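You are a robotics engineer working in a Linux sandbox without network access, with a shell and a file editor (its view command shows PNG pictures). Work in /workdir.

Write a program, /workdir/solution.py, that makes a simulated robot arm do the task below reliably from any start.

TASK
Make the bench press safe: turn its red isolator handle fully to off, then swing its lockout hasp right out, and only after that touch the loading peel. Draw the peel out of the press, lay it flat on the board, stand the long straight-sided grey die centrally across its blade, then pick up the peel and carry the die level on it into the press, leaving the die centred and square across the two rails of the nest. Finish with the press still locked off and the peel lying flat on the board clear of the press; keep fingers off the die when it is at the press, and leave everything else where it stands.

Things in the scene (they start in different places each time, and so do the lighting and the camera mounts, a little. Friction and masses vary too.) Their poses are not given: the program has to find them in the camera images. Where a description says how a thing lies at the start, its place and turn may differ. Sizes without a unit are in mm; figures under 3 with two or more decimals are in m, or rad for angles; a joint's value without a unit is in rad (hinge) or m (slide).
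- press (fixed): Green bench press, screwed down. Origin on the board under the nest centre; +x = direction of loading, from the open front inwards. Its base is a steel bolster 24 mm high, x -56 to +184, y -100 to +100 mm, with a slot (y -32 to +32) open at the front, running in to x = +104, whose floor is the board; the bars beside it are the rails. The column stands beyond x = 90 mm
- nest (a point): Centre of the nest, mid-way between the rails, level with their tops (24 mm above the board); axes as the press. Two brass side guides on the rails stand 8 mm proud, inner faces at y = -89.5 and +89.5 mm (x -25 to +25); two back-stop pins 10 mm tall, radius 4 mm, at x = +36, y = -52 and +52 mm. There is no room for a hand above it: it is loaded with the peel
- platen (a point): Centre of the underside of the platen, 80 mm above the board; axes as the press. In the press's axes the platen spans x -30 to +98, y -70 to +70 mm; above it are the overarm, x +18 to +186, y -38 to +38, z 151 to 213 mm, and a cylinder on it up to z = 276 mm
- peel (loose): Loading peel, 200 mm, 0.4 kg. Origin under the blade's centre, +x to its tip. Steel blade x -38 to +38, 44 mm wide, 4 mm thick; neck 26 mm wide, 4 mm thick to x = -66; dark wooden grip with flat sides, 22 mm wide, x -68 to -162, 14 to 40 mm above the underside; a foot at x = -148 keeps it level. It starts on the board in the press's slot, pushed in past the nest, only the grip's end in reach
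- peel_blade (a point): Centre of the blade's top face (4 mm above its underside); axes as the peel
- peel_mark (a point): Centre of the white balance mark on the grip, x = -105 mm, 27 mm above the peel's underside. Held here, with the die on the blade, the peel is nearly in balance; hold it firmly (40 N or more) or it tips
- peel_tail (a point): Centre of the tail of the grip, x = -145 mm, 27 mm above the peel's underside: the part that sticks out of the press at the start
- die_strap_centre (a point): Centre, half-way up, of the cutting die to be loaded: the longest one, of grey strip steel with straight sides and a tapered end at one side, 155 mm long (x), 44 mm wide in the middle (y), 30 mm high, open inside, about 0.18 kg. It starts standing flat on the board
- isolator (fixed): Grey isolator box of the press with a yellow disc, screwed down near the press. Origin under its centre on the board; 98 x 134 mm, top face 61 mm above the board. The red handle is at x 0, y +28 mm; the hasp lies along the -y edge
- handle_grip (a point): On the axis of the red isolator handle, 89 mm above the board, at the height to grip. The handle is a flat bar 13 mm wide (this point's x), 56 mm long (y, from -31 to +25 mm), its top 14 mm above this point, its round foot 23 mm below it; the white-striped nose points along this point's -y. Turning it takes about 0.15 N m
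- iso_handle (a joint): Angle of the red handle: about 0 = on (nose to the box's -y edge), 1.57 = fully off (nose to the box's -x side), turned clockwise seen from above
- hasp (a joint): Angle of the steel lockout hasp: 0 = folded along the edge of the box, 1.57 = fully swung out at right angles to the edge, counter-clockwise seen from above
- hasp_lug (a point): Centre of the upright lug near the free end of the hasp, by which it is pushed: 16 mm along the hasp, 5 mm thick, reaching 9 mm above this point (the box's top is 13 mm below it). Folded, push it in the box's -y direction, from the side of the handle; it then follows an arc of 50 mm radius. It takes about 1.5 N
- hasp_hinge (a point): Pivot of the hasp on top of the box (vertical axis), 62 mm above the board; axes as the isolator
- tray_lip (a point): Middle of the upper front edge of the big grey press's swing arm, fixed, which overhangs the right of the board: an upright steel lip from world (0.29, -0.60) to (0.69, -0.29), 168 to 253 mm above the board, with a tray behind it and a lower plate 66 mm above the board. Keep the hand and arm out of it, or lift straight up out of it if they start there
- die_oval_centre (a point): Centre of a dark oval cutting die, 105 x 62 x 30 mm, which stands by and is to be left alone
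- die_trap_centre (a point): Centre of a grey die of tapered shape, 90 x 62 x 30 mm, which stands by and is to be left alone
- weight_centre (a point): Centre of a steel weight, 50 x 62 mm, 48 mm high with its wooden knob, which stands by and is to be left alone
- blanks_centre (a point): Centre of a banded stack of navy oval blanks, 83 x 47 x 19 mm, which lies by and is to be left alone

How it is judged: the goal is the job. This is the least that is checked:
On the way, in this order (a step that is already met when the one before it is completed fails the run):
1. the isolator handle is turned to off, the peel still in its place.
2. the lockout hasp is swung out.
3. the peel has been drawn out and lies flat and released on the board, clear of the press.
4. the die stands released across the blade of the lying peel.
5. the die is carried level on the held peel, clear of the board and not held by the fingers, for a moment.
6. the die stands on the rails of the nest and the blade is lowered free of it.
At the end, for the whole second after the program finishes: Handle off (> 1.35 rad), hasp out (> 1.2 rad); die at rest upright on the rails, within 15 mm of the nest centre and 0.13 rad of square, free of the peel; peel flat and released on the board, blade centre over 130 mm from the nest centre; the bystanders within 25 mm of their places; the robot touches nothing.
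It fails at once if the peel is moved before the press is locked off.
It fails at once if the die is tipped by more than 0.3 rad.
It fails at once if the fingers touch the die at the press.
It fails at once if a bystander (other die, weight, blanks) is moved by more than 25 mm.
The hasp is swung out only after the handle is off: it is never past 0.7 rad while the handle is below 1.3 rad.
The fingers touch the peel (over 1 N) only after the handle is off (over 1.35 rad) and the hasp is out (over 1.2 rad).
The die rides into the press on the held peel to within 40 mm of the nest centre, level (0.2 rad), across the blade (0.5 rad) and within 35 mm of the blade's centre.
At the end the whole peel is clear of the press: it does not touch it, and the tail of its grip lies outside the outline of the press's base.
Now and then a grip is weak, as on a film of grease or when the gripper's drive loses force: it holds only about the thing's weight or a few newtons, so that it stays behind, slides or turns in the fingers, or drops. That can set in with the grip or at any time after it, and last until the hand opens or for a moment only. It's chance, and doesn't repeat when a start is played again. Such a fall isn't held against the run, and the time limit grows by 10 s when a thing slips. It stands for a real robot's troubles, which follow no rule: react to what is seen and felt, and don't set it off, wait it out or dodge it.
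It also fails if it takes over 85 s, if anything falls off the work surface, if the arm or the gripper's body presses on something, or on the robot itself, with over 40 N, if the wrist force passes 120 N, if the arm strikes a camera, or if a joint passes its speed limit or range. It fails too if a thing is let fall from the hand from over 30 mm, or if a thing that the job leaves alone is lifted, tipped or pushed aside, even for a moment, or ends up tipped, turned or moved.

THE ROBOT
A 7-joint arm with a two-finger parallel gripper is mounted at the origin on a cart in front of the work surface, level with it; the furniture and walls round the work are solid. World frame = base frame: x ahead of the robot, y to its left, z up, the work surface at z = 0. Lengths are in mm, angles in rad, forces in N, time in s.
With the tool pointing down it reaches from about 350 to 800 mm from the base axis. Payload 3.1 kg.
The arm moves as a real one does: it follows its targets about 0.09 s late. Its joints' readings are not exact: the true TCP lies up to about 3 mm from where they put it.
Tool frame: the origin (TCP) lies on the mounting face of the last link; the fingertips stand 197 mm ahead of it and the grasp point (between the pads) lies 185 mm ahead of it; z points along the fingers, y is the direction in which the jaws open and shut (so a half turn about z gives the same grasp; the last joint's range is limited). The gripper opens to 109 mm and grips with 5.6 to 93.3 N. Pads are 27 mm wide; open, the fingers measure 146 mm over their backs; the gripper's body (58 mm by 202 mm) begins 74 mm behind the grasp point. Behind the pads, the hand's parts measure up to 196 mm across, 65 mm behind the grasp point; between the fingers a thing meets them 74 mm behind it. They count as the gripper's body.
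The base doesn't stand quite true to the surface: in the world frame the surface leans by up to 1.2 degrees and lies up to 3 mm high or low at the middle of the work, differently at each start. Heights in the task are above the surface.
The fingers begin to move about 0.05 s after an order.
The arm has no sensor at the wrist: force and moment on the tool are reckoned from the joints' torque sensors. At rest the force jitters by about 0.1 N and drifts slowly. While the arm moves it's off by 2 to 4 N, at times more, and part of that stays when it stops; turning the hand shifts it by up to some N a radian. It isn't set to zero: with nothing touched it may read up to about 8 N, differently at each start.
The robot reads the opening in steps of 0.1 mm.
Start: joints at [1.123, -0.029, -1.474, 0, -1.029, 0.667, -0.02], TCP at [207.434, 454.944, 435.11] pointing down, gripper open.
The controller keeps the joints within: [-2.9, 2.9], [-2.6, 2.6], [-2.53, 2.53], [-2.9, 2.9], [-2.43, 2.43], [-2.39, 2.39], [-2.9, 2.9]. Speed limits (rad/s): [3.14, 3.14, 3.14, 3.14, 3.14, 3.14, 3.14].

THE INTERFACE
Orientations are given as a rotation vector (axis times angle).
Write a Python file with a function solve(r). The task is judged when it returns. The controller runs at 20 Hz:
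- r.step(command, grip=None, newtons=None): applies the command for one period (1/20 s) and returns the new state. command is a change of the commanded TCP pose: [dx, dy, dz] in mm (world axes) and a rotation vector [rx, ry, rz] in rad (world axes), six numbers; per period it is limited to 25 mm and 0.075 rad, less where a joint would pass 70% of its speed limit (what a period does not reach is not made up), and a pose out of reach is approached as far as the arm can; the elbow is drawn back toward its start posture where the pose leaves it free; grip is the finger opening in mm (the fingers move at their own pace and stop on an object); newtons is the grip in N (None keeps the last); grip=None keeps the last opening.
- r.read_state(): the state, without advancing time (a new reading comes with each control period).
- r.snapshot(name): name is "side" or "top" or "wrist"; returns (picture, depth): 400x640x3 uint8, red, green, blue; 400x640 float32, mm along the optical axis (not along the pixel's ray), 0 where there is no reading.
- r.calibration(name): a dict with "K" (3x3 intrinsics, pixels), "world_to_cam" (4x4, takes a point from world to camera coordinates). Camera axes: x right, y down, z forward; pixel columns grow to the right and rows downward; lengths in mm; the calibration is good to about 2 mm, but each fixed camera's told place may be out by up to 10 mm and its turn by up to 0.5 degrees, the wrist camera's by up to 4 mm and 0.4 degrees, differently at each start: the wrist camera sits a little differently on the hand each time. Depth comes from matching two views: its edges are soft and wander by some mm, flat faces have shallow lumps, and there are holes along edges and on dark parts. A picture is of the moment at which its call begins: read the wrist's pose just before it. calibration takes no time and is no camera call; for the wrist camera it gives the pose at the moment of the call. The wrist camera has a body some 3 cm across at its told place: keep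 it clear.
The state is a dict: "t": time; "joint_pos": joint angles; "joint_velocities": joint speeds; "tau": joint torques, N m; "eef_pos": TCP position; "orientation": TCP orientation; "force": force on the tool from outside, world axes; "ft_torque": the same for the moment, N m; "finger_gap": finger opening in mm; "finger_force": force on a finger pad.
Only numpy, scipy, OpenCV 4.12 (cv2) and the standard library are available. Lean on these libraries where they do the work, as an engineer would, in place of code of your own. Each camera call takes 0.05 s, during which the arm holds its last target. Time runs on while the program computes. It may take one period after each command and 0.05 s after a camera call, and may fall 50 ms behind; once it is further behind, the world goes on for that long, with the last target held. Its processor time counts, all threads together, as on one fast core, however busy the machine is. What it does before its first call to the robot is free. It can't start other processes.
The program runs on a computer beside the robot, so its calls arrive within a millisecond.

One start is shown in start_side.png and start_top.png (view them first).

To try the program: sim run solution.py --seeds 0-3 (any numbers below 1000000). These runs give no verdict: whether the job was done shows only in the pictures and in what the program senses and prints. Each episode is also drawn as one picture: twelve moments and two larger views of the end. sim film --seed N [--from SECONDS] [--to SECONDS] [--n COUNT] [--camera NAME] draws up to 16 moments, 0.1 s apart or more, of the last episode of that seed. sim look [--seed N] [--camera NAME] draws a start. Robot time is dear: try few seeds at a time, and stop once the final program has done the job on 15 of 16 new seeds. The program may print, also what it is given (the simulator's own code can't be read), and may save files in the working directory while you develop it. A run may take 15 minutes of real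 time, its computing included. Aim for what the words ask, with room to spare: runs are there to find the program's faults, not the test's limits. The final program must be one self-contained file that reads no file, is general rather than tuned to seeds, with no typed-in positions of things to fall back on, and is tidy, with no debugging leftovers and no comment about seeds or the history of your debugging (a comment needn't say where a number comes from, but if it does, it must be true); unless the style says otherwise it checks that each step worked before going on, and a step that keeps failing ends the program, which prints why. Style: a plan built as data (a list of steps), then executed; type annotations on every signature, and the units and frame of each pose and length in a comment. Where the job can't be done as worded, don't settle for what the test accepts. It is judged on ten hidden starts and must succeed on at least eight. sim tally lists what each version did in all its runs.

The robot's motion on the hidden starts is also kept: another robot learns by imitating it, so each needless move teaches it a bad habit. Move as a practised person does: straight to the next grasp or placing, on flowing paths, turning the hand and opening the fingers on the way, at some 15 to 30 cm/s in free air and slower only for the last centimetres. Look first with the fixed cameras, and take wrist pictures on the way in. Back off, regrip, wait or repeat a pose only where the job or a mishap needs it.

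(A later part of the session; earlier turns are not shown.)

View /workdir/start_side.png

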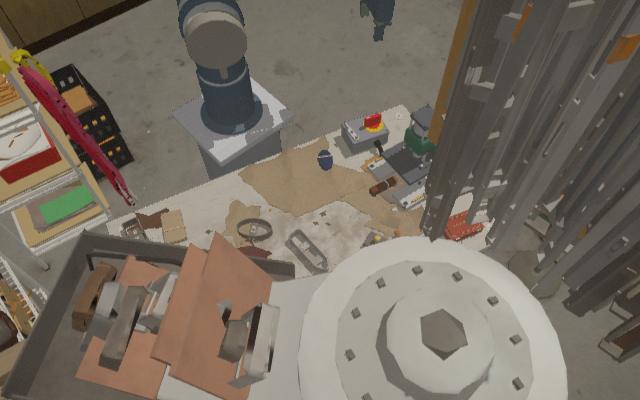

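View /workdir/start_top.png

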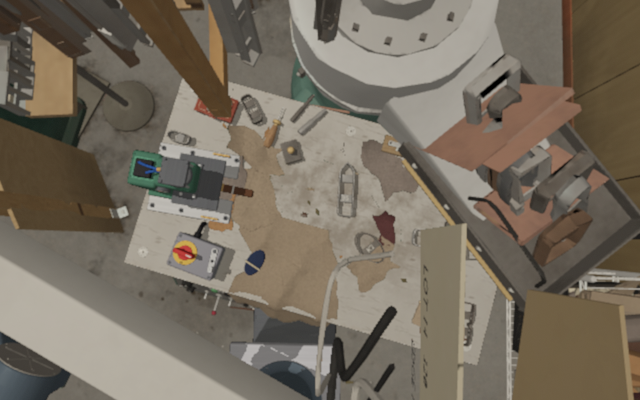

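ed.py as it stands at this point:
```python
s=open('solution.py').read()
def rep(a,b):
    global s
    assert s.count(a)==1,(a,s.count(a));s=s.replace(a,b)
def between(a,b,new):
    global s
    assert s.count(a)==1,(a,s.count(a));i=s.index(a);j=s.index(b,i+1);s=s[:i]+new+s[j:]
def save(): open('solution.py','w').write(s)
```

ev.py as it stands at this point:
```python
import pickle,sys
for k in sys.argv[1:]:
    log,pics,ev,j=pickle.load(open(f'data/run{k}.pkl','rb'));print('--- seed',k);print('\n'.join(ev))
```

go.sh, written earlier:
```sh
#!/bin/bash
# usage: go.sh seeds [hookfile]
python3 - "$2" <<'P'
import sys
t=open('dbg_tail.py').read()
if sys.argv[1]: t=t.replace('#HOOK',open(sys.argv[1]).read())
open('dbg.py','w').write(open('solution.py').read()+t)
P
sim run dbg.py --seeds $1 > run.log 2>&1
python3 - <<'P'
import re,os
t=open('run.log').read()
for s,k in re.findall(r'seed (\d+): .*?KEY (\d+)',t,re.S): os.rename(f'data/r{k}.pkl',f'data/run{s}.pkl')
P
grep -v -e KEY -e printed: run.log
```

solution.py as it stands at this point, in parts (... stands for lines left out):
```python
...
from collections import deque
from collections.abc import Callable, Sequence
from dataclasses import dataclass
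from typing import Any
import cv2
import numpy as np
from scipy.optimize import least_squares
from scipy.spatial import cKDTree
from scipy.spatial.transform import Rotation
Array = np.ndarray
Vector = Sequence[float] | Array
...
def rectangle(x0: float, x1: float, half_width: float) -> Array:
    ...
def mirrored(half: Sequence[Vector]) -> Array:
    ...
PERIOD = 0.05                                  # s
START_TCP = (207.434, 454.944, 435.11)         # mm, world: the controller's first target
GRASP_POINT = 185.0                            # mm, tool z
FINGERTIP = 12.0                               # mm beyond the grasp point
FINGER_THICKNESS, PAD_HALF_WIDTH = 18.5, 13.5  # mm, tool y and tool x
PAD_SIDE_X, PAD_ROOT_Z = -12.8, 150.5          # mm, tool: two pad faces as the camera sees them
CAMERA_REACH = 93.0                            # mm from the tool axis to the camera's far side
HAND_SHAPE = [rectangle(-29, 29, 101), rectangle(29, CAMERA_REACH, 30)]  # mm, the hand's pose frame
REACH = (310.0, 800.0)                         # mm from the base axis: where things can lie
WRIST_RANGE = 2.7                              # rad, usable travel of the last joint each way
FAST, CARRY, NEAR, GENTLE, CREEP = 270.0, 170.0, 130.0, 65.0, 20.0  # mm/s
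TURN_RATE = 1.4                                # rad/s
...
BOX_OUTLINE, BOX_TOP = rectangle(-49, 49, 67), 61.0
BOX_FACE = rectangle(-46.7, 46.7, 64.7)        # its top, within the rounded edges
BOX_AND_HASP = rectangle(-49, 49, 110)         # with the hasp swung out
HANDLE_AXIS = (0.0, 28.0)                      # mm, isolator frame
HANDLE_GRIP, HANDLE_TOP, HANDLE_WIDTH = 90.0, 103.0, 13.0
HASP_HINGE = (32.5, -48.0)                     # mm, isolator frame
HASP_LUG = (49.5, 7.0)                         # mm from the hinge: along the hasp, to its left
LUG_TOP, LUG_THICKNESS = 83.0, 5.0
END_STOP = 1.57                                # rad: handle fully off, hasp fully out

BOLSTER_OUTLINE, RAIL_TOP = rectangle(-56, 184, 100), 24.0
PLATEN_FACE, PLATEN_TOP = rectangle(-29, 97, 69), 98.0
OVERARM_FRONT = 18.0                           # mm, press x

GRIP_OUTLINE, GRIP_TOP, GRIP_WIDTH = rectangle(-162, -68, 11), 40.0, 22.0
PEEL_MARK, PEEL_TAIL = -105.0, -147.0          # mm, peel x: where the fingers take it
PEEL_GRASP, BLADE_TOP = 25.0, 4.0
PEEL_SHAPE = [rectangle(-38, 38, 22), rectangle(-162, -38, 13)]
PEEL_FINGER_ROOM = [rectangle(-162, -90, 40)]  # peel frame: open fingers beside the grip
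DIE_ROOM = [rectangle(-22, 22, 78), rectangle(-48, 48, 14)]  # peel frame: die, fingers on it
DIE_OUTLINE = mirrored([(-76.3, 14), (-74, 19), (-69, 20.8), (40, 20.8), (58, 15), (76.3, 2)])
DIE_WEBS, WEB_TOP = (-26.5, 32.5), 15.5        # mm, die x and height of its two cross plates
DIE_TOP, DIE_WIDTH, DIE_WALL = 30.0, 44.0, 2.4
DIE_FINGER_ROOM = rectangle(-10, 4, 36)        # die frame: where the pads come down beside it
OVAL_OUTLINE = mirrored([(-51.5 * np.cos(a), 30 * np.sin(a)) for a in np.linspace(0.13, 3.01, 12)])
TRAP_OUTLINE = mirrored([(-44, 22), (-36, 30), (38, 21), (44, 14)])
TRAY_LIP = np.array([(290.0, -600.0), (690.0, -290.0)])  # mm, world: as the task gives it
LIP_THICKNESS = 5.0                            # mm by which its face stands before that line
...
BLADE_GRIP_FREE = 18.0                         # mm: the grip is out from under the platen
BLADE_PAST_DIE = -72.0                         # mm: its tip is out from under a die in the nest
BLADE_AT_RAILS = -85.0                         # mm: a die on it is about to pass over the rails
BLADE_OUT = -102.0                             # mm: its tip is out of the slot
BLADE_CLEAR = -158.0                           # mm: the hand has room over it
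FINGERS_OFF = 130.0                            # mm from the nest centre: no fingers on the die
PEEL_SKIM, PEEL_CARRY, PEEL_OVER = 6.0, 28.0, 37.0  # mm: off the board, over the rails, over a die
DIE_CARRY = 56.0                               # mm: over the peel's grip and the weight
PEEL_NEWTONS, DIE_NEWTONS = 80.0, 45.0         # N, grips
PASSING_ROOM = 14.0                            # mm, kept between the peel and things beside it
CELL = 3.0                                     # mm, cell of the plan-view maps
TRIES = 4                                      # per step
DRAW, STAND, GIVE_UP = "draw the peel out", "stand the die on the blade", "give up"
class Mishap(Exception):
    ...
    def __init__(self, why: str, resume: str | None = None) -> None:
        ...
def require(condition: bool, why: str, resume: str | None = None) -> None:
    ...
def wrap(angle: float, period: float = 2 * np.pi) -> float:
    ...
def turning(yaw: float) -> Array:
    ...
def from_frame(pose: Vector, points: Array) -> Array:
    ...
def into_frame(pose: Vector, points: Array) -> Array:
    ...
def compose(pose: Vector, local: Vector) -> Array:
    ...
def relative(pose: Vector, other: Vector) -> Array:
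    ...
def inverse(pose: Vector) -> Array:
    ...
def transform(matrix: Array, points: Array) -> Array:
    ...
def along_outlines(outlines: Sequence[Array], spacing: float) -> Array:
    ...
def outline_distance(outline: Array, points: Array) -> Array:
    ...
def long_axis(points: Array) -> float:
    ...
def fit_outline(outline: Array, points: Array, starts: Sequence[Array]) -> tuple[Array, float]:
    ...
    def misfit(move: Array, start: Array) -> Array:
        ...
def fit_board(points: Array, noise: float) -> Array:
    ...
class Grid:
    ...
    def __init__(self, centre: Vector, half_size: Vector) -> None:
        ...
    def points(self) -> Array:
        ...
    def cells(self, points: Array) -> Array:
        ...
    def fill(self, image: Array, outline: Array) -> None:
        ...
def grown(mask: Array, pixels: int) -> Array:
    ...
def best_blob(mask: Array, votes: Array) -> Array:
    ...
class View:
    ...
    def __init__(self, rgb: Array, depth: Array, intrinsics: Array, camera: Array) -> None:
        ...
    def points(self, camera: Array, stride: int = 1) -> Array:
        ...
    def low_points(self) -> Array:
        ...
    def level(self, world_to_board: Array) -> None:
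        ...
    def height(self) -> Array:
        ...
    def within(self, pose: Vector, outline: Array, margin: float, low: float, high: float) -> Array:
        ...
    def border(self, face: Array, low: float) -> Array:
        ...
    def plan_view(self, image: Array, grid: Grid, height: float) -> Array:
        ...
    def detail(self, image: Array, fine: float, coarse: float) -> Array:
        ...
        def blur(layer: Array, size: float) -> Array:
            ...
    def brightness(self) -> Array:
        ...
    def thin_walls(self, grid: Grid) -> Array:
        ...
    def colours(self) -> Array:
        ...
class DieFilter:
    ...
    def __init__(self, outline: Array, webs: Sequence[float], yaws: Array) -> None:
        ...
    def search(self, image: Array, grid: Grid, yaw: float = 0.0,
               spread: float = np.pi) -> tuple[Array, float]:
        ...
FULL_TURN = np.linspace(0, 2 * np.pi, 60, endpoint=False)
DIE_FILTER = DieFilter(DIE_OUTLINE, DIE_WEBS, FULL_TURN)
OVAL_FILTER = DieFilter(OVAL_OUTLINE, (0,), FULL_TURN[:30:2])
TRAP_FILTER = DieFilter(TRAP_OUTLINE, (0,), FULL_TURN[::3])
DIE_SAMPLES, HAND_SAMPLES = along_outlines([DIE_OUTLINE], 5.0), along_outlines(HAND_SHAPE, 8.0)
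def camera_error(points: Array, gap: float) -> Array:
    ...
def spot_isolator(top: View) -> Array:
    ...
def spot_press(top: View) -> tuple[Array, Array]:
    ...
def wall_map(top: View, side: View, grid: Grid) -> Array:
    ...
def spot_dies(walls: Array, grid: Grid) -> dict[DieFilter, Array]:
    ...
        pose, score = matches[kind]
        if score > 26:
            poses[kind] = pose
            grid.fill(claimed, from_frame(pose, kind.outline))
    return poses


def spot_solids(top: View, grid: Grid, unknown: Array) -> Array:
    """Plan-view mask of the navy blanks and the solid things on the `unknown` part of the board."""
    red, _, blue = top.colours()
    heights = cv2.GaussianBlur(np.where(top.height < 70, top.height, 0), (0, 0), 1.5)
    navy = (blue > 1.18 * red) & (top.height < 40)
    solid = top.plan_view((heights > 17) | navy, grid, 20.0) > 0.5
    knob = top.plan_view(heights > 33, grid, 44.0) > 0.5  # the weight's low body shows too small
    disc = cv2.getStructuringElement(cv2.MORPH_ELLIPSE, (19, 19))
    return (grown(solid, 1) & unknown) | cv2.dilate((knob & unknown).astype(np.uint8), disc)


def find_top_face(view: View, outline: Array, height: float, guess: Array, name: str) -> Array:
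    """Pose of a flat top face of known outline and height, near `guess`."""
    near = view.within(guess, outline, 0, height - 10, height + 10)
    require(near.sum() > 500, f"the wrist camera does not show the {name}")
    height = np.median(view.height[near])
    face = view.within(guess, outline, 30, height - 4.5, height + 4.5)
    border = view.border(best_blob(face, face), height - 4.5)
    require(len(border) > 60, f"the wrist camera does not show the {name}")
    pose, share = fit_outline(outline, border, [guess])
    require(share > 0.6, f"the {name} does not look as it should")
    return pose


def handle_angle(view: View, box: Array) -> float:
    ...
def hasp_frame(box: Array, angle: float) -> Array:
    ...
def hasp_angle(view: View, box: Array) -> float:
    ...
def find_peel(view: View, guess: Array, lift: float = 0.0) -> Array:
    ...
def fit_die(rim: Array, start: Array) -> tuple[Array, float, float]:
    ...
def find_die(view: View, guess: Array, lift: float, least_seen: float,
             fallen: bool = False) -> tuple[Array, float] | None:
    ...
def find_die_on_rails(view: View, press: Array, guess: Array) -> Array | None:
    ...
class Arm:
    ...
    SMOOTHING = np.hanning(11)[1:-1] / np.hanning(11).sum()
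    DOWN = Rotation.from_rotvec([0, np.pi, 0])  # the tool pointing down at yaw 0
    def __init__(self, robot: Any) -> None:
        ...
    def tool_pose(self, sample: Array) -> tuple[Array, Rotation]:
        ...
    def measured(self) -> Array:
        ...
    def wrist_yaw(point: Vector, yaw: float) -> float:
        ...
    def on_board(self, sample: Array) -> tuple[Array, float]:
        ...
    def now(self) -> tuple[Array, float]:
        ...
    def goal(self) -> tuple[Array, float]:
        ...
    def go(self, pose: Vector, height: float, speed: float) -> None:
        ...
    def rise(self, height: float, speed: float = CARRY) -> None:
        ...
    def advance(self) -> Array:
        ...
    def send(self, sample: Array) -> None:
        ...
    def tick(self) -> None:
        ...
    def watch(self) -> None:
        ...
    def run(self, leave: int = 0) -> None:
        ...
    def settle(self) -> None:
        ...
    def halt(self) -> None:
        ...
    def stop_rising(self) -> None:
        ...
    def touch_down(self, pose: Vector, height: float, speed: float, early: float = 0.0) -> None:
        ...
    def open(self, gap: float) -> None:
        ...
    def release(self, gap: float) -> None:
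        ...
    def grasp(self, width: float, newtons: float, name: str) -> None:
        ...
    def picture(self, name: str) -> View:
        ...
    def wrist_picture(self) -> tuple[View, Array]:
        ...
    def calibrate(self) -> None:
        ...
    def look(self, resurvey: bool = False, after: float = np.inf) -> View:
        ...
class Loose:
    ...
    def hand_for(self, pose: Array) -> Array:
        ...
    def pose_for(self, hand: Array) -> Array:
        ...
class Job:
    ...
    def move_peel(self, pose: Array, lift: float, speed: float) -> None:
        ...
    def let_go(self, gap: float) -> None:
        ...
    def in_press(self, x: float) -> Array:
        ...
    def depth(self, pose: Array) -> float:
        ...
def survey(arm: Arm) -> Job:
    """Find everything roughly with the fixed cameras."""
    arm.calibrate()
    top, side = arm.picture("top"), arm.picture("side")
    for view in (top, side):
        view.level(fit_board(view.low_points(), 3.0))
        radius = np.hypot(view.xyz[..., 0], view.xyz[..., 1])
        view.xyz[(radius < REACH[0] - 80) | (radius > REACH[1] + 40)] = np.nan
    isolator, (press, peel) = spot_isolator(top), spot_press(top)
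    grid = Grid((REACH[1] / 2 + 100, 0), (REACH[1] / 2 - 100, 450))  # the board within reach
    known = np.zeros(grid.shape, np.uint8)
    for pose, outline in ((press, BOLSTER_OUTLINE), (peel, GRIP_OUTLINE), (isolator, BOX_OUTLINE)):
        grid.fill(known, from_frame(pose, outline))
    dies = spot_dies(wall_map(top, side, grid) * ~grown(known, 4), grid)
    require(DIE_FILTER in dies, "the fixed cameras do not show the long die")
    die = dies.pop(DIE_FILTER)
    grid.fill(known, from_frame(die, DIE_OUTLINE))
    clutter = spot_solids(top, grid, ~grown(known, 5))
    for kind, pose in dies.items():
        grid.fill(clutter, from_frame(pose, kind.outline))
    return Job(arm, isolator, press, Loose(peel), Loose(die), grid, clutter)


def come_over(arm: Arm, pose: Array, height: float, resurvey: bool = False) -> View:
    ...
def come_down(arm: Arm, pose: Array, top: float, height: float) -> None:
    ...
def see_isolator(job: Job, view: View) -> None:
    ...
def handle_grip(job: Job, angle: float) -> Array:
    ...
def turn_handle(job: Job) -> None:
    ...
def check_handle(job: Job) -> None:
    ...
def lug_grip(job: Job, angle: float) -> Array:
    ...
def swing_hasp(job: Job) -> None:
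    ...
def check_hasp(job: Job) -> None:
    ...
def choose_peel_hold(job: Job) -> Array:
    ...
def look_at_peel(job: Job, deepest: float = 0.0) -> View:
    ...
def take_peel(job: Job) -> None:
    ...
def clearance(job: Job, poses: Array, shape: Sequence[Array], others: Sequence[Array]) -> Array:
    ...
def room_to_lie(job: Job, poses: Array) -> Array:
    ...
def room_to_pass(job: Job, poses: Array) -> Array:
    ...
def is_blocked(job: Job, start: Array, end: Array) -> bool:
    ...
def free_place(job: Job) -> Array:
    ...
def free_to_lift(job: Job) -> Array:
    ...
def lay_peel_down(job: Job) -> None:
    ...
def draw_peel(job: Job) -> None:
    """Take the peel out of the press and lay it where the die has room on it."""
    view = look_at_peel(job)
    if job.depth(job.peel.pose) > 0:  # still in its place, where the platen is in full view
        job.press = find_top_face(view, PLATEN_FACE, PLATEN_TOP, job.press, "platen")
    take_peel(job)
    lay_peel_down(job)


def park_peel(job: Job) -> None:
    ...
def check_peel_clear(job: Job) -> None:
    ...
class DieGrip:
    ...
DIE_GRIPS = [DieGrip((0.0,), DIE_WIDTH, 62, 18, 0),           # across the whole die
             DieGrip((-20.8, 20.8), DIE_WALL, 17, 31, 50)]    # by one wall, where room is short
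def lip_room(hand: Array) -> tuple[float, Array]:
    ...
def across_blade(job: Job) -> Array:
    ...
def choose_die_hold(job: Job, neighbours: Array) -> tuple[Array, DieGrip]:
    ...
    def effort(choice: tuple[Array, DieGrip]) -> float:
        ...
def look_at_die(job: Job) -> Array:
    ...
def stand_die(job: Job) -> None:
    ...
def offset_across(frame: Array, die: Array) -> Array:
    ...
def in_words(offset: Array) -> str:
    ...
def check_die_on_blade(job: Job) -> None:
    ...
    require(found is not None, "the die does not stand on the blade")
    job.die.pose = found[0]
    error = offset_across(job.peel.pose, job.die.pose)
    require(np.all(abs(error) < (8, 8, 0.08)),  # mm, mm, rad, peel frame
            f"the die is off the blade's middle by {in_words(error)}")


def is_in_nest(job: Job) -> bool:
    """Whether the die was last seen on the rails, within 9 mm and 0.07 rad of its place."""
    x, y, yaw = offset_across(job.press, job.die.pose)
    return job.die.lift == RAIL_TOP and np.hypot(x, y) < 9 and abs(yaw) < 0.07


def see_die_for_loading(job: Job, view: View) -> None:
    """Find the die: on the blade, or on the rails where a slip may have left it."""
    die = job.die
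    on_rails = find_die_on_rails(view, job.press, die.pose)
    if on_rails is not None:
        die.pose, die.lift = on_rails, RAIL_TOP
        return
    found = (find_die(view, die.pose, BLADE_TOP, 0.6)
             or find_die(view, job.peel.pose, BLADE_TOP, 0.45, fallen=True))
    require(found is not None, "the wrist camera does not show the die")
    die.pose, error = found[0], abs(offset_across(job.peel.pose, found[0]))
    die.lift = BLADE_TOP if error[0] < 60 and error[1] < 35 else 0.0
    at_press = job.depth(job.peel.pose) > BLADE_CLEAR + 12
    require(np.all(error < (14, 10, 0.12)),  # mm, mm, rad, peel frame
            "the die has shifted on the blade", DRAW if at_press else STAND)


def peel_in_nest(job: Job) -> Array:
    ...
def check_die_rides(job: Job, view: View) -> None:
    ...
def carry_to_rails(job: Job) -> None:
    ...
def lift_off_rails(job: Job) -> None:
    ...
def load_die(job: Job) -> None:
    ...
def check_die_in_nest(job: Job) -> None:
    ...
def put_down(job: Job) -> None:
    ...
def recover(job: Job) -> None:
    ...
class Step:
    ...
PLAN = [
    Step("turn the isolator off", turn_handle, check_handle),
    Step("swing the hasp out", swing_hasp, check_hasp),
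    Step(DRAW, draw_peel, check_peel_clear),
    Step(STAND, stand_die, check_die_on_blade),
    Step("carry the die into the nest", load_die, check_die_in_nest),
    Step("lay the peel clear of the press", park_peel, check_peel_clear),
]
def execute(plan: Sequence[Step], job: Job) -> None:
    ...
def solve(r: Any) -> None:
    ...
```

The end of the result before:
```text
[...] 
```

```bash
cd /workdir && cat > e24.py <<'E'
from ed import *
between('def spot_solids(','def find_top_face(','''def spot_solids(top: View, grid: Grid, unknown: Array) -> Array:
    """Plan-view mask of the navy blanks and the solid things on the `unknown` part of the board."""
    red, _, blue = top.colours()
    blueness = blue / (red + 1)
    navy = (blueness > 1.18 * np.median(blueness[abs(top.height) < 10])) & (top.height < 40)
    heights = cv2.GaussianBlur(np.where(top.height < 70, top.height, 0), (0, 0), 1.5)
    solid = grown(top.plan_view((heights > 17) | navy, grid, 20.0) > 0.5, 1) & unknown
    knob = (top.plan_view(heights > 33, grid, 44.0) > 0.5) & unknown  # its low body shows too small
    weight = cv2.dilate(knob.astype(np.uint8), cv2.getStructuringElement(cv2.MORPH_ELLIPSE, (19, 19)))
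    labels = cv2.connectedComponents(solid | weight)[1]
    areas = np.bincount(labels.ravel()) * CELL ** 2  # mm2
    return (solid | weight) & (areas > 600)[labels]  # what is smaller is only a lump in the depth


''')
rep('''    knob = (top.plan_view(heights > 33, grid, 44.0) > 0.5) & unknown  # its low body shows too small
    weight = cv2.dilate(knob.astype(np.uint8), cv2.getStructuringElement(cv2.MORPH_ELLIPSE, (19, 19)))
''','''    knob = ((top.plan_view(heights > 33, grid, 44.0) > 0.5) & unknown).astype(np.uint8)
    disc = cv2.getStructuringElement(cv2.MORPH_ELLIPSE, (19, 19))
    weight = cv2.dilate(knob, disc)  # its low body alone shows too small
''')
rep('''    grid.fill(known, from_frame(die, DIE_OUTLINE))
''','''    grid.fill(known, from_frame(die, DIE_OUTLINE))
    grid.fill(known, from_frame(press, PRESS_APRON))
''')
rep('''PLATEN_FACE, PLATEN_TOP''','''PRESS_APRON = rectangle(-92, -56, 90)          # the board just before the rails
PLATEN_FACE, PLATEN_TOP''') if False else None
rep('''BOLSTER_OUTLINE, RAIL_TOP = rectangle(-56, 184, 100), 24.0
''','''BOLSTER_OUTLINE, RAIL_TOP = rectangle(-56, 184, 100), 24.0
PRESS_APRON = rectangle(-92, -56, 90)          # the board just before the rails, taken as clear
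''')
save()
E
python3 e24.py; python3 t_plan.py | tee plan.log | grep -e OVER -e '2\.4 '; grep -c OVER plan.log; awk -F'[][]' '{print $4}' plan.log | awk '{print ($1<$2?$1:$2)}' | sort -n | head -8
```

View /workdir/a.png

```text
1 0.009 [-158.    15.    -0.6] [28. 28.] OVER | load  | park [-158.   -0.    0.]  0.0 [55.] 44.0 94
2 0.009 [-158.    15.    -0.2] [26. 52.] OVER | load  | park [-158.    0.    0.]  0.0 [86.] 44.0 104
10 0.013 [-158.    30.    -0.4] [24. 39.] OVER | load OVER | park [-158.    45.    -0.3] OVER 0.0 [24.] 44.0 130
17 0.010 [-158.    -0.    -0.6] [25. 26.] OVER | load  | park [-158.    -0.    -0.6]  0.0 [67.] 44.0 102
18 0.010 [-158.    -0.    -0.9] [33. 40.] OVER | load OVER | park [-158.    -0.    -0.9]  0.0 [61.] 44.0 43
109 0.009 [-158.   -30.     0.3] [20. 15.] OVER | load  | park [-158.   -0.    0.]  0.0 [75.] 44.0 185
202 0.012 [-208.    -0.     0.7] [23. 29.] OVER | load  | park [-158.   -0.    0.]  0.0 [62.] 44.0 160
205 0.010 [-173.    45.    -0.1] [ 9. 27.] OVER | load OVER | park [-158.    60.    -0.1] OVER -0.12 [23.] 44.0 177
206 0.010 [-158.    30.    -0.3] [26. 36.] OVER | load OVER | park [-158.     0.    -0.5]  0.0 [45.] 44.0 120
210 0.008 [-158.    0.    0.] [64. 23.]  | load  | park [-158.    0.    0.]  0.0 [70.] 2.4 9
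212 0.011 [-158.    15.    -0.6] [34. 31.] OVER | load  | park [-158.   -0.    0.]  0.0 [61.] 44.0 107
219 0.009 [-158.    30.    -0.5] [31. 35.] OVER | load  | park [-158.    0.    0.]  0.0 [59.] 44.0 122
223 0.010 [-158.    45.    -0.3] [28. 36.] OVER | load  | park [-158.   -0.    0.]  0.0 [69.] 44.0 153
229 0.009 [-158.    -0.     0.4] [25. 41.] OVER | load  | park [-158.   -0.    0.]  0.0 [90.] 44.0 173
233 0.009 [-158.    -0.    -0.6] [26. 33.] OVER | load OVER | park [-158.    -0.    -0.6] OVER 0.0 [55.] 44.0 35
235 0.011 [-188.   -15.     0.5] [22. 26.] OVER | load  | park [-158.   -0.    0.]  0.0 [72.] 44.0 131
236 0.012 [-158.    -0.     0.5] [17. 22.] OVER | load  | park [-158.   -0.    0.]  0.0 [73.] 44.0 176
238 0.011 [-158.    15.    -0.4] [26. 34.] OVER | load OVER | park [-158.    15.    -0.4]  0.0 [49.] 44.0 159
241 0.009 [-158.    -0.    -0.6] [22. 24.] OVER | load  | park [-158.   -0.    0.]  0.0 [70.] 44.0 105
244 0.011 [-158.    30.    -0.7] [21. 30.] OVER | load OVER | park [-158.     0.    -0.8] OVER 0.0 [45.] 44.0 40
246 0.013 [-158.    30.    -0.8] [26. 49.] OVER | load  | park [-158.   -0.    0.]  0.0 [78.] 44.0 149
20
9.
15.
17.
18.
19.
21.
21.
22.
```

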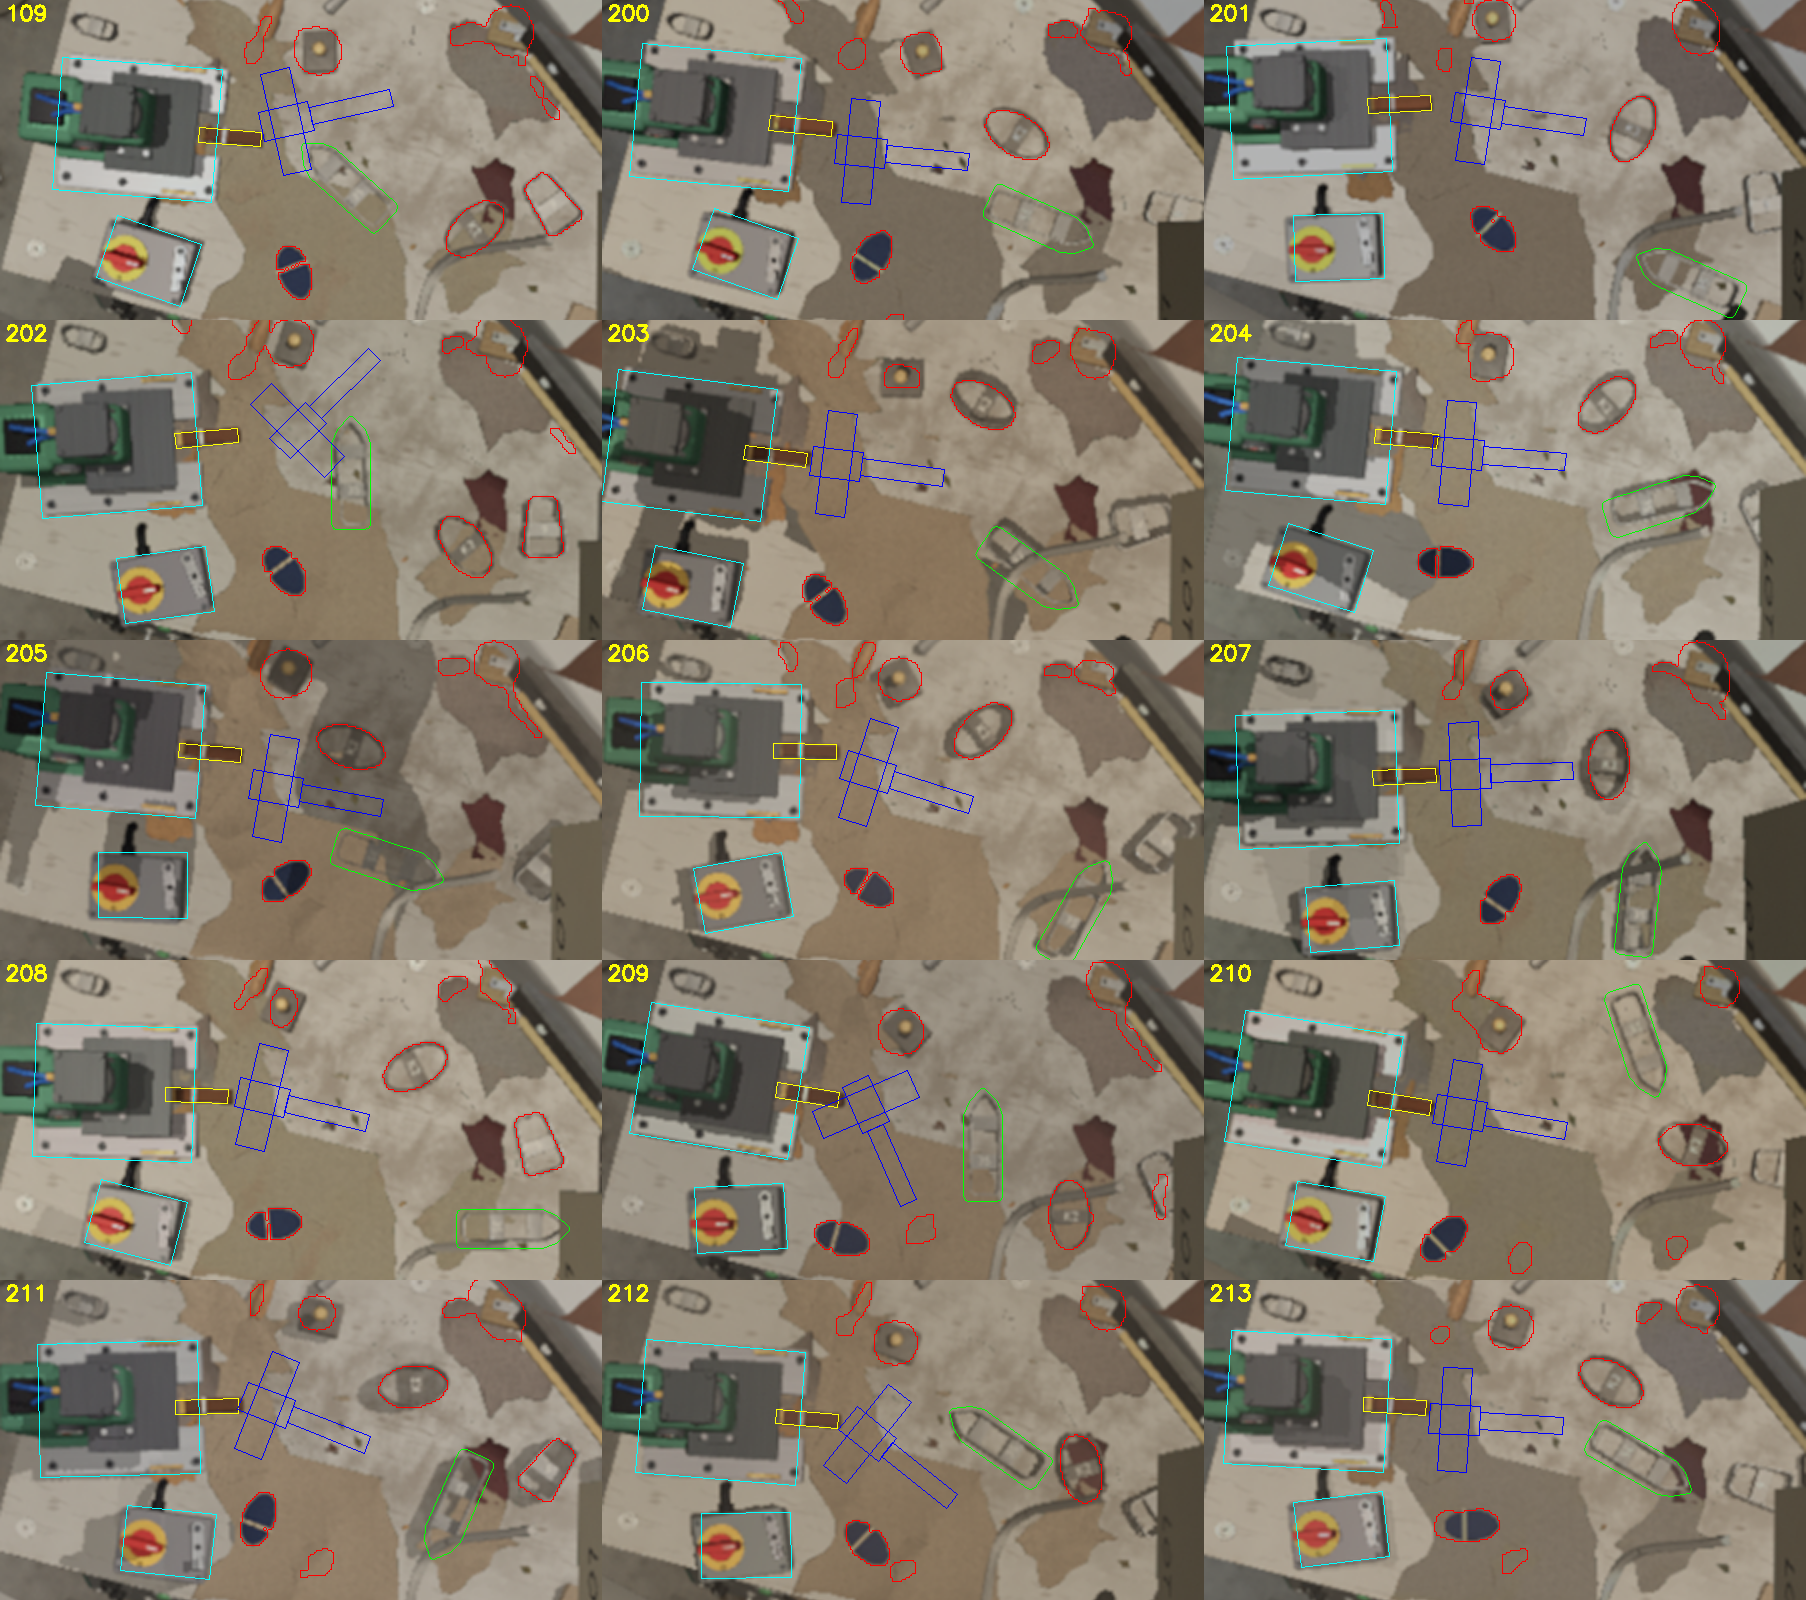

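```bash
cd /workdir && sed -i "s/^_trace('free_place'.*/&\n_trace('free_to_lift', lambda a, v: relative(a[0].press, v))/" dbg_tail.py && ./go.sh 109,202,205,210 && python3 ev.py 109 202 205 210; sim tally | tail -3
```

```text
seed 109: ran (31.44 s, 0.29 s of it while the program computed)
  peaks (forces smoothed over 0.04 s; joint_speed as a share of its limit): {'wrist_N': 11.64, 'joint_speed': 0.49}
    21.4 s, carry the die into the nest: the grip went weak
    Done after 29.5 s.
seed 202: ran (28.32 s, 0.32 s of it while the program computed)
  peaks (forces smoothed over 0.04 s; joint_speed as a share of its limit): {'wrist_N': 15.1, 'joint_speed': 0.49}
    Done after 26.4 s.
seed 205: ran (31.54 s, 0.29 s of it while the program computed)
  peaks (forces smoothed over 0.04 s; joint_speed as a share of its limit): {'wrist_N': 14.12, 'joint_speed': 0.55}
    15.5 s, stand the die on the blade: the grip went weak
    Done after 29.7 s.
seed 210: ran (26.94 s, 0.24 s of it while the program computed)
  peaks (forces smoothed over 0.04 s; joint_speed as a share of its limit): {'wrist_N': 16.82, 'joint_speed': 0.51}
    Done after 25.1 s.
seed 109 drawn, picture: /workdir/pics/film_110_109.png
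seed 202 drawn, picture: /workdir/pics/film_110_202.png
seed 205 drawn, picture: /workdir/pics/film_110_205.png
seed 210 drawn, picture: /workdir/pics/film_110_210.png
4 run
--- seed 109
survey ([379.2 227.4 -0.358], [573.2 183.1 1.474], [576.9 221.1 1.474], [497.0 -66.0 0.838], [-1.397 -4.026 -0.346])
0.00 == turn_handle
1.69 find_top_face [382.7 245.2 -0.298]
1.69 handle_angle -0.015
4.69 == check_handle
4.89 handle_angle 1.574
4.89 == swing_hasp
5.54 find_top_face [382.7 243.0 -0.286]
5.54 hasp_angle 0.120
7.99 == check_hasp
8.19 find_top_face [382.7 243.3 -0.293]
8.19 hasp_angle 1.551
8.19 == draw_peel
9.14 find_peel [585.4 235.5 1.436] | [-3.254 -6.905 -0.038]
9.14 find_top_face [579.8 189.3 1.462]
10.24 free_place [584.4 -45.6 1.262] | [-233.0 -30.0 -0.200]
10.24 is_blocked True
10.24 free_to_lift [581.8 207.2 1.462] | [18.0 0.000 0.000]
10.74 find_peel [584.3 215.8 1.451] | [-4.472 -0.000 0.000]
13.59 == check_peel_clear
13.99 find_peel [584.1 -49.0 1.263] | [-3.928 0.000 0.000]
13.99 == stand_die
13.99 choose_die_hold ([-3.000 0.000 0.000], w44.0) | 198.487
14.84 fit_die ([503.1 -50.3 0.803], -1.416, 0.987)
14.84 choose_die_hold ([-3.000 0.000 0.000], w44.0) | 194.419
17.29 fit_die ([575.0 -48.6 6.084], 57.398, 0.455)
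18.34 == check_die_on_blade
18.69 fit_die ([585.6 -48.8 5.963], 4.628, 0.636)
18.69 offset_across [0.715 -1.317 -0.013]
18.69 == load_die
20.14 find_peel [584.3 -48.3 1.263] | [0.817 -0.000 0.000]
20.14 find_die_on_rails None | None
20.14 fit_die ([584.7 -49.6 5.975], 4.244, 1.000)
20.14 offset_across [-1.186 -0.771 -0.001]
20.14 offset_across [-236.9 -30.8 -0.200]
21.29 is_blocked False
22.84 == load_die
23.19 find_peel [584.4 -48.5 1.263] | [-0.261 -0.000 0.000]
23.19 find_die_on_rails None | None
23.19 fit_die ([586.0 -50.2 5.967], 4.218, 1.000)
23.19 offset_across [-1.060 -2.072 -0.008]
23.19 offset_across [-237.3 -32.1 -0.207]
24.34 is_blocked False
24.89 fit_die ([586.4 -51.7 5.969], 26.428, 1.000)
25.84 fit_die ([571.1 63.6 6.151], 33.133, 1.000)
26.94 == check_die_in_nest
26.94 free_to_lift [572.0 117.7 1.462] | [-72.0 -0.000 0.000]
27.69 fit_die ([580.5 188.4 -0.118], 17.222, 0.299)
27.69 find_die_on_rails [580.5 188.4 -0.118] | [-0.739 -0.808 -1.580]
27.69 offset_across [-0.739 -0.808 -0.010]
27.69 offset_across [-0.739 -0.808 -0.010]
27.69 == park_peel
27.69 free_place [562.7 32.2 1.462] | [-158.0 -0.000 0.000]
27.69 is_blocked False
27.69 is_blocked False
29.14 == check_peel_clear
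29.54 find_peel [563.0 31.2 1.462] | [-1.150 0.000 0.000]
--- seed 202
survey ([374.7 204.4 0.158], [588.4 212.4 1.655], [584.7 257.4 1.655], [542.0 -75.0 0.105], [2.775 1.156 2.123])
0.00 == turn_handle
1.70 find_top_face [368.1 207.2 0.183]
1.70 handle_angle 0.020
4.55 == check_handle
4.75 handle_angle 1.563
4.75 == swing_hasp
5.40 find_top_face [368.3 206.2 0.194]
5.40 hasp_angle 0.136
7.80 == check_hasp
8.00 find_top_face [368.3 206.4 0.180]
8.00 hasp_angle 1.555
8.00 == draw_peel
8.95 find_peel [577.7 256.0 1.655] | [-4.035 0.000 0.000]
8.95 find_top_face [581.2 208.7 1.614]
10.10 free_place [604.3 21.5 2.214] | [-188.0 -15.0 0.600]
10.10 is_blocked True
10.10 free_to_lift [580.4 226.6 1.614] | [18.0 0.000 0.000]
10.60 find_peel [579.9 237.0 1.633] | [-3.530 0.000 0.000]
13.15 == check_peel_clear
13.55 find_peel [606.5 19.5 2.214] | [-2.293 -0.000 0.000]
13.55 == stand_die
13.55 choose_die_hold ([-3.000 0.000 0.000], w44.0) | 162.643
15.35 fit_die ([535.6 -75.3 0.065], -1.594, 0.948)
15.35 choose_die_hold ([-3.000 0.000 0.000], w44.0) | 161.039
17.55 fit_die ([593.8 4.839 0.510], 56.606, 0.494)
18.60 == check_die_on_blade
18.95 fit_die ([606.8 19.7 0.629], 4.881, 0.649)
18.95 offset_across [-0.053 -0.336 -0.015]
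18.95 == load_die
20.40 find_peel [606.3 19.7 2.214] | [0.266 -0.000 0.000]
20.40 find_die_on_rails None | None
20.40 fit_die ([606.8 17.9 0.641], 4.139, 1.000)
20.40 offset_across [-1.781 0.680 -0.002]
20.40 offset_across [-191.7 -17.3 0.598]
21.55 is_blocked False
22.10 fit_die ([608.7 19.1 0.631], 26.790, 1.000)
22.85 fit_die ([589.6 88.7 0.153], 36.158, 1.000)
23.90 == check_die_in_nest
23.90 free_to_lift [584.3 136.7 1.614] | [-72.0 0.000 0.000]
24.65 fit_die ([583.6 208.8 0.043], 26.336, 0.338)
24.65 find_die_on_rails [583.6 208.8 0.043] | [0.039 -2.394 -1.572]
24.65 offset_across [0.039 -2.394 -0.001]
24.65 offset_across [0.039 -2.394 -0.001]
24.65 == park_peel
24.65 free_place [588.1 50.8 1.614] | [-158.0 -0.000 0.000]
24.65 is_blocked False
24.65 is_blocked False
26.00 == check_peel_clear
26.40 find_peel [588.5 50.3 1.614] | [-0.228 -0.000 0.000]
--- seed 205
survey ([403.6 237.3 -0.006], [609.8 209.9 1.475], [613.9 253.2 1.475], [437.0 -132.0 4.398], [-3.173 1.682 -0.518])
0.00 == turn_handle
1.74 find_top_face [398.1 237.9 -0.058]
1.74 handle_angle 0.110
4.54 == check_handle
4.74 handle_angle 1.572
4.74 == swing_hasp
5.39 find_top_face [398.4 237.3 -0.070]
5.39 hasp_angle 0.108
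7.84 == check_hasp
8.04 find_top_face [398.8 237.3 -0.062]
8.04 hasp_angle 1.534
8.04 == draw_peel
8.99 find_peel [616.4 247.3 1.437] | [-5.892 -7.1 -0.038]
8.99 find_top_face [609.5 198.7 1.459]
10.09 free_place [545.6 31.8 1.359] | [-173.0 45.0 -0.100]
10.09 is_blocked True
10.09 free_to_lift [611.5 216.6 1.459] | [18.0 -0.000 0.000]
10.59 find_peel [613.7 227.9 1.451] | [-3.237 -0.000 0.000]
13.19 == check_peel_clear
13.59 find_peel [545.9 29.2 1.359] | [-2.626 -0.000 0.000]
13.59 == stand_die
13.59 choose_die_hold ([-3.000 0.000 3.142], w44.0) | 179.688
14.24 fit_die ([437.3 -132.7 4.395], -2.518, 0.922)
14.24 choose_die_hold ([-3.000 0.000 3.142], w44.0) | 175.858
16.99 == stand_die
16.99 choose_die_hold ([-3.000 0.000 3.142], w44.0) | 175.998
17.29 fit_die ([437.0 -133.4 4.385], -1.504, 0.896)
17.29 choose_die_hold ([-3.000 0.000 3.142], w44.0) | 175.135
19.99 fit_die ([537.2 15.5 3.055], 57.679, 0.532)
21.09 == check_die_on_blade
21.44 fit_die ([548.0 28.9 2.936], 5.003, 0.688)
21.44 offset_across [0.198 -2.118 0.006]
21.44 == load_die
22.89 find_peel [545.8 28.9 1.359] | [-0.252 0.000 0.000]
22.89 find_die_on_rails None | None
22.89 fit_die ([547.7 28.3 2.932], 4.254, 1.000)
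22.89 offset_across [-0.201 -2.004 0.001]
22.89 offset_across [-176.2 42.5 -0.099]
24.04 is_blocked True
24.59 fit_die ([548.5 28.1 2.929], 27.882, 1.000)
25.29 fit_die ([586.6 79.0 3.003], 41.763, 1.000)
26.34 == check_die_in_nest
26.34 free_to_lift [598.3 127.7 1.339] | [-71.8 3.232 -0.120]
27.14 fit_die ([602.6 198.4 3.025], 7.812, 0.182)
27.14 find_die_on_rails [602.6 198.4 3.025] | [-1.028 6.812 1.565]
27.14 offset_across [-1.028 6.812 -0.005]
27.14 offset_across [-1.028 6.812 -0.005]
27.14 == park_peel
27.14 free_place [532.3 48.4 1.359] | [-158.0 60.0 -0.100]
27.14 is_blocked True
27.14 free_to_lift [598.3 127.7 1.339] | [-71.8 3.232 -0.120]
27.39 find_peel [599.2 133.9 1.360] | [-0.206 0.000 0.000]
29.29 == check_peel_clear
29.69 find_peel [532.8 48.3 1.359] | [-0.170 0.000 0.000]
--- seed 210
survey ([380.2 254.8 -0.146], [566.9 220.3 1.409], [575.5 272.6 1.409], [647.0 -204.0 3.456], [2.178 -2.911 1.066])
0.00 == turn_handle
1.59 find_top_face [376.8 274.4 -0.190]
1.59 handle_angle 0.119
4.49 == check_handle
4.69 handle_angle 1.575
4.69 == swing_hasp
5.34 find_top_face [377.8 273.2 -0.196]
5.34 hasp_angle 0.117
7.79 == check_hasp
7.99 find_top_face [376.7 272.4 -0.204]
7.99 hasp_angle 1.550
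7.99 == draw_peel
8.89 find_peel [572.4 286.0 1.409] | [-6.068 0.000 0.000]
8.89 find_top_face [570.3 233.0 1.426]
10.04 free_place [532.6 78.9 1.426] | [-158.0 15.0 0.000]
10.04 is_blocked False
10.04 is_blocked False
12.24 == check_peel_clear
12.64 find_peel [533.2 76.7 1.426] | [-1.984 -0.000 0.000]
12.64 == stand_die
12.64 choose_die_hold ([-3.000 0.000 3.142], w44.0) | 5.056
13.74 fit_die ([646.1 -186.3 3.516], -0.587, 1.000)
13.74 choose_die_hold ([-3.000 -20.8 3.142], w2.4) | 24.655
16.54 fit_die ([543.7 58.7 3.044], 60.808, 0.532)
17.59 == check_die_on_blade
17.89 fit_die ([534.0 77.7 3.004], 5.340, 0.636)
17.89 offset_across [1.127 -0.719 0.007]
17.89 == load_die
19.34 find_peel [533.1 76.2 1.426] | [-0.452 0.000 0.000]
19.34 find_die_on_rails None | None
19.34 fit_die ([533.0 77.6 2.994], 4.569, 1.000)
19.34 offset_across [1.331 0.264 -0.002]
19.34 offset_across [-159.2 14.4 -0.002]
20.49 is_blocked False
21.04 fit_die ([534.4 75.9 2.996], 27.037, 1.000)
21.44 fit_die ([547.5 110.8 3.002], 33.325, 1.000)
22.54 == check_die_in_nest
22.54 free_to_lift [559.9 161.8 1.426] | [-72.0 -0.000 0.000]
23.29 fit_die ([567.1 232.9 3.003], 26.672, 0.325)
23.29 find_die_on_rails [567.1 232.9 3.003] | [-0.590 3.163 1.577]
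23.29 offset_across [-0.590 3.163 0.006]
23.29 offset_across [-0.590 3.163 0.006]
23.29 == park_peel
23.29 free_place [547.4 76.7 1.426] | [-158.0 0.000 0.000]
23.29 is_blocked False
23.29 is_blocked False
24.69 == check_peel_clear
25.09 find_peel [547.4 76.2 1.426] | [-0.448 0.000 0.000]
version 12, solution.py: 12 runs, on seeds 100-111; peak wrist force 14 N, highest fall 0 mm, largest shift of a thing to be left alone 0 mm
version 13, dbg.py: 4 runs, on seeds 109,202,205,210; peak wrist force 17 N, highest fall 0 mm, largest shift of a thing to be left alone 0 mm
The program as it stands hasn't run.
```

```bash
cd /workdir && cat > e25.py <<'E'
from ed import *
between('def is_in_nest(','def see_die_for_loading(','''def is_in_nest(job: Job) -> bool:
    """Whether the die was last seen in its place on the rails; its front wall shows y poorly."""
    error = offset_across(job.press, job.die.pose)  # mm, mm, rad, press frame
    return job.die.lift == RAIL_TOP and bool(np.all(abs(error) < (7, 10, 0.07)))


''')
save()
E
python3 e25.py; awk 'length>100{print FILENAME": "FNR": "$0}' solution.py; python3 -m pyflakes solution.py; grep -n -i -e seed -e debug -e 'open(' solution.py | grep -v -e 'arm.open' -e 'self.open' -e 'def open'; md5sum solution.py; sim run solution.py --seeds 300-303 | grep -v -e drawn -e printed:
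```

View /workdir/pics/film_110_205.png

```text
74c7bea755793ba99bf9f2936830e3bb  solution.py
seed 300: ran (26.92 s, 0.33 s of it while the program computed)
  peaks (forces smoothed over 0.04 s; joint_speed as a share of its limit): {'wrist_N': 13.83, 'joint_speed': 0.49}
    Done after 25.2 s.
seed 301: ran (26.36 s, 0.36 s of it while the program computed)
  peaks (forces smoothed over 0.04 s; joint_speed as a share of its limit): {'wrist_N': 13.27, 'joint_speed': 0.51}
    Done after 24.6 s.
seed 302: ran (27.48 s, 0.28 s of it while the program computed)
  peaks (forces smoothed over 0.04 s; joint_speed as a share of its limit): {'wrist_N': 9.8, 'joint_speed': 0.49}
    Done after 25.7 s.
seed 303: ran (27.97 s, 0.32 s of it while the program computed)
  peaks (forces smoothed over 0.04 s; joint_speed as a share of its limit): {'wrist_N': 13.31, 'joint_speed': 0.49}
    Done after 26.2 s.
4 run
```

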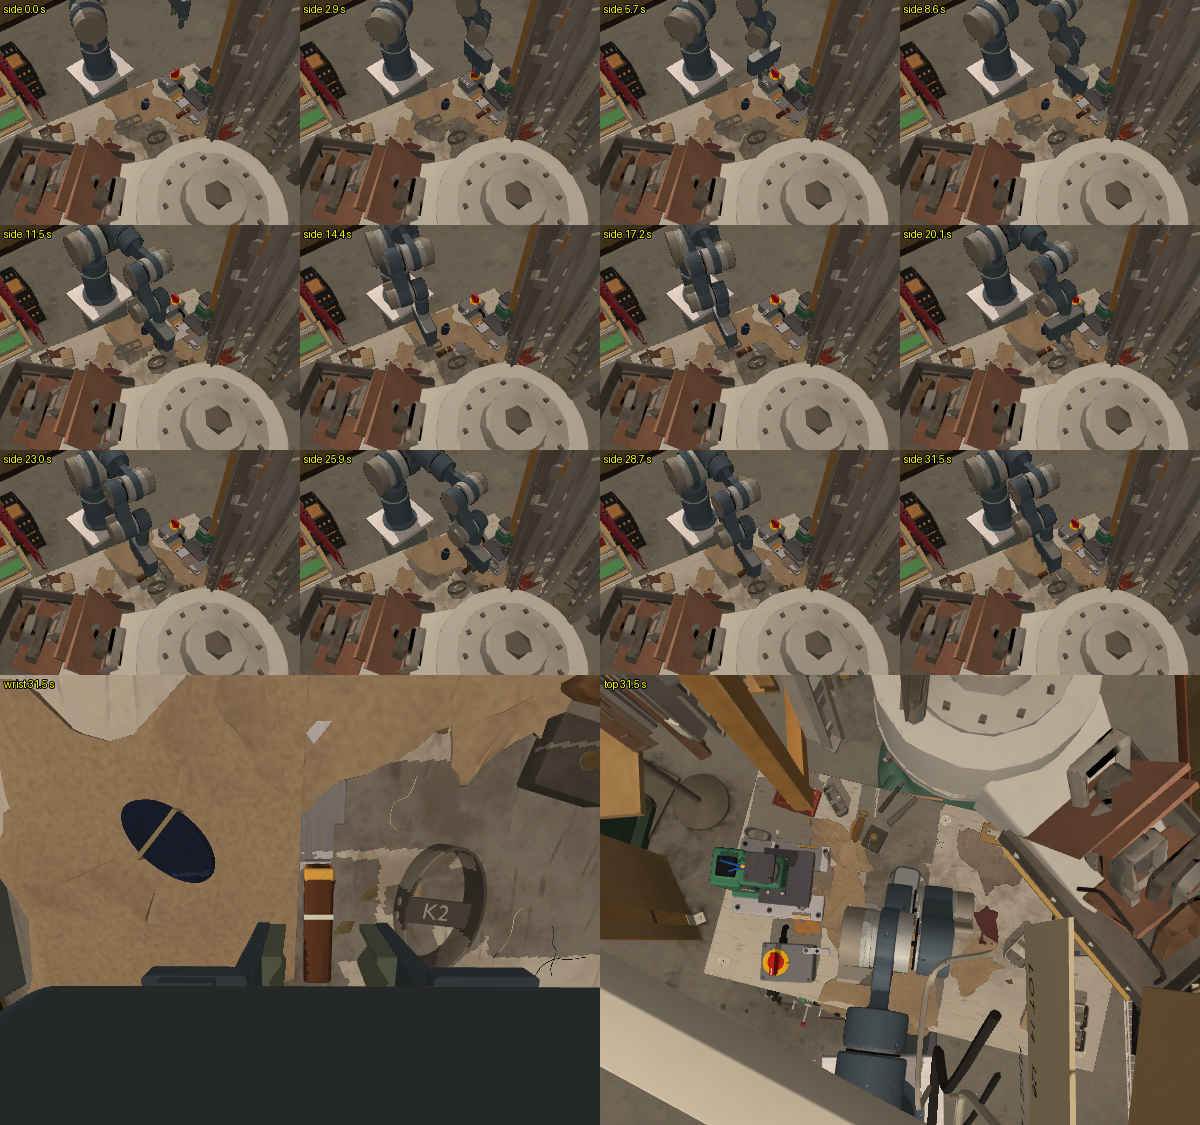

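```bash
cd /workdir && sim run solution.py --seeds 304-307 | grep -v -e drawn -e printed:
```

```text
seed 304: ran (15.96 s, 0.36 s of it while the program computed)
  peaks (forces smoothed over 0.04 s; joint_speed as a share of its limit): {'wrist_N': 11.32, 'joint_speed': 0.48}
    13.9 s, stand the die on the blade: the tray's lip leaves the hand no room over the die
    Stopped: could not stand the die on the blade: the tray's lip leaves the hand no room over the die
seed 305: ran (30.0 s, 0.3 s of it while the program computed)
  peaks (forces smoothed over 0.04 s; joint_speed as a share of its limit): {'wrist_N': 12.88, 'joint_speed': 0.5}
    20.9 s, carry the die into the nest: the grip went weak
    Done after 28.2 s.
seed 306: ran (27.46 s, 0.31 s of it while the program computed)
  peaks (forces smoothed over 0.04 s; joint_speed as a share of its limit): {'wrist_N': 10.69, 'joint_speed': 0.48}
    Done after 25.7 s.
seed 307: ran (26.93 s, 0.28 s of it while the program computed)
  peaks (forces smoothed over 0.04 s; joint_speed as a share of its limit): {'wrist_N': 16.65, 'joint_speed': 0.49}
    Done after 25.2 s.
4 run
```

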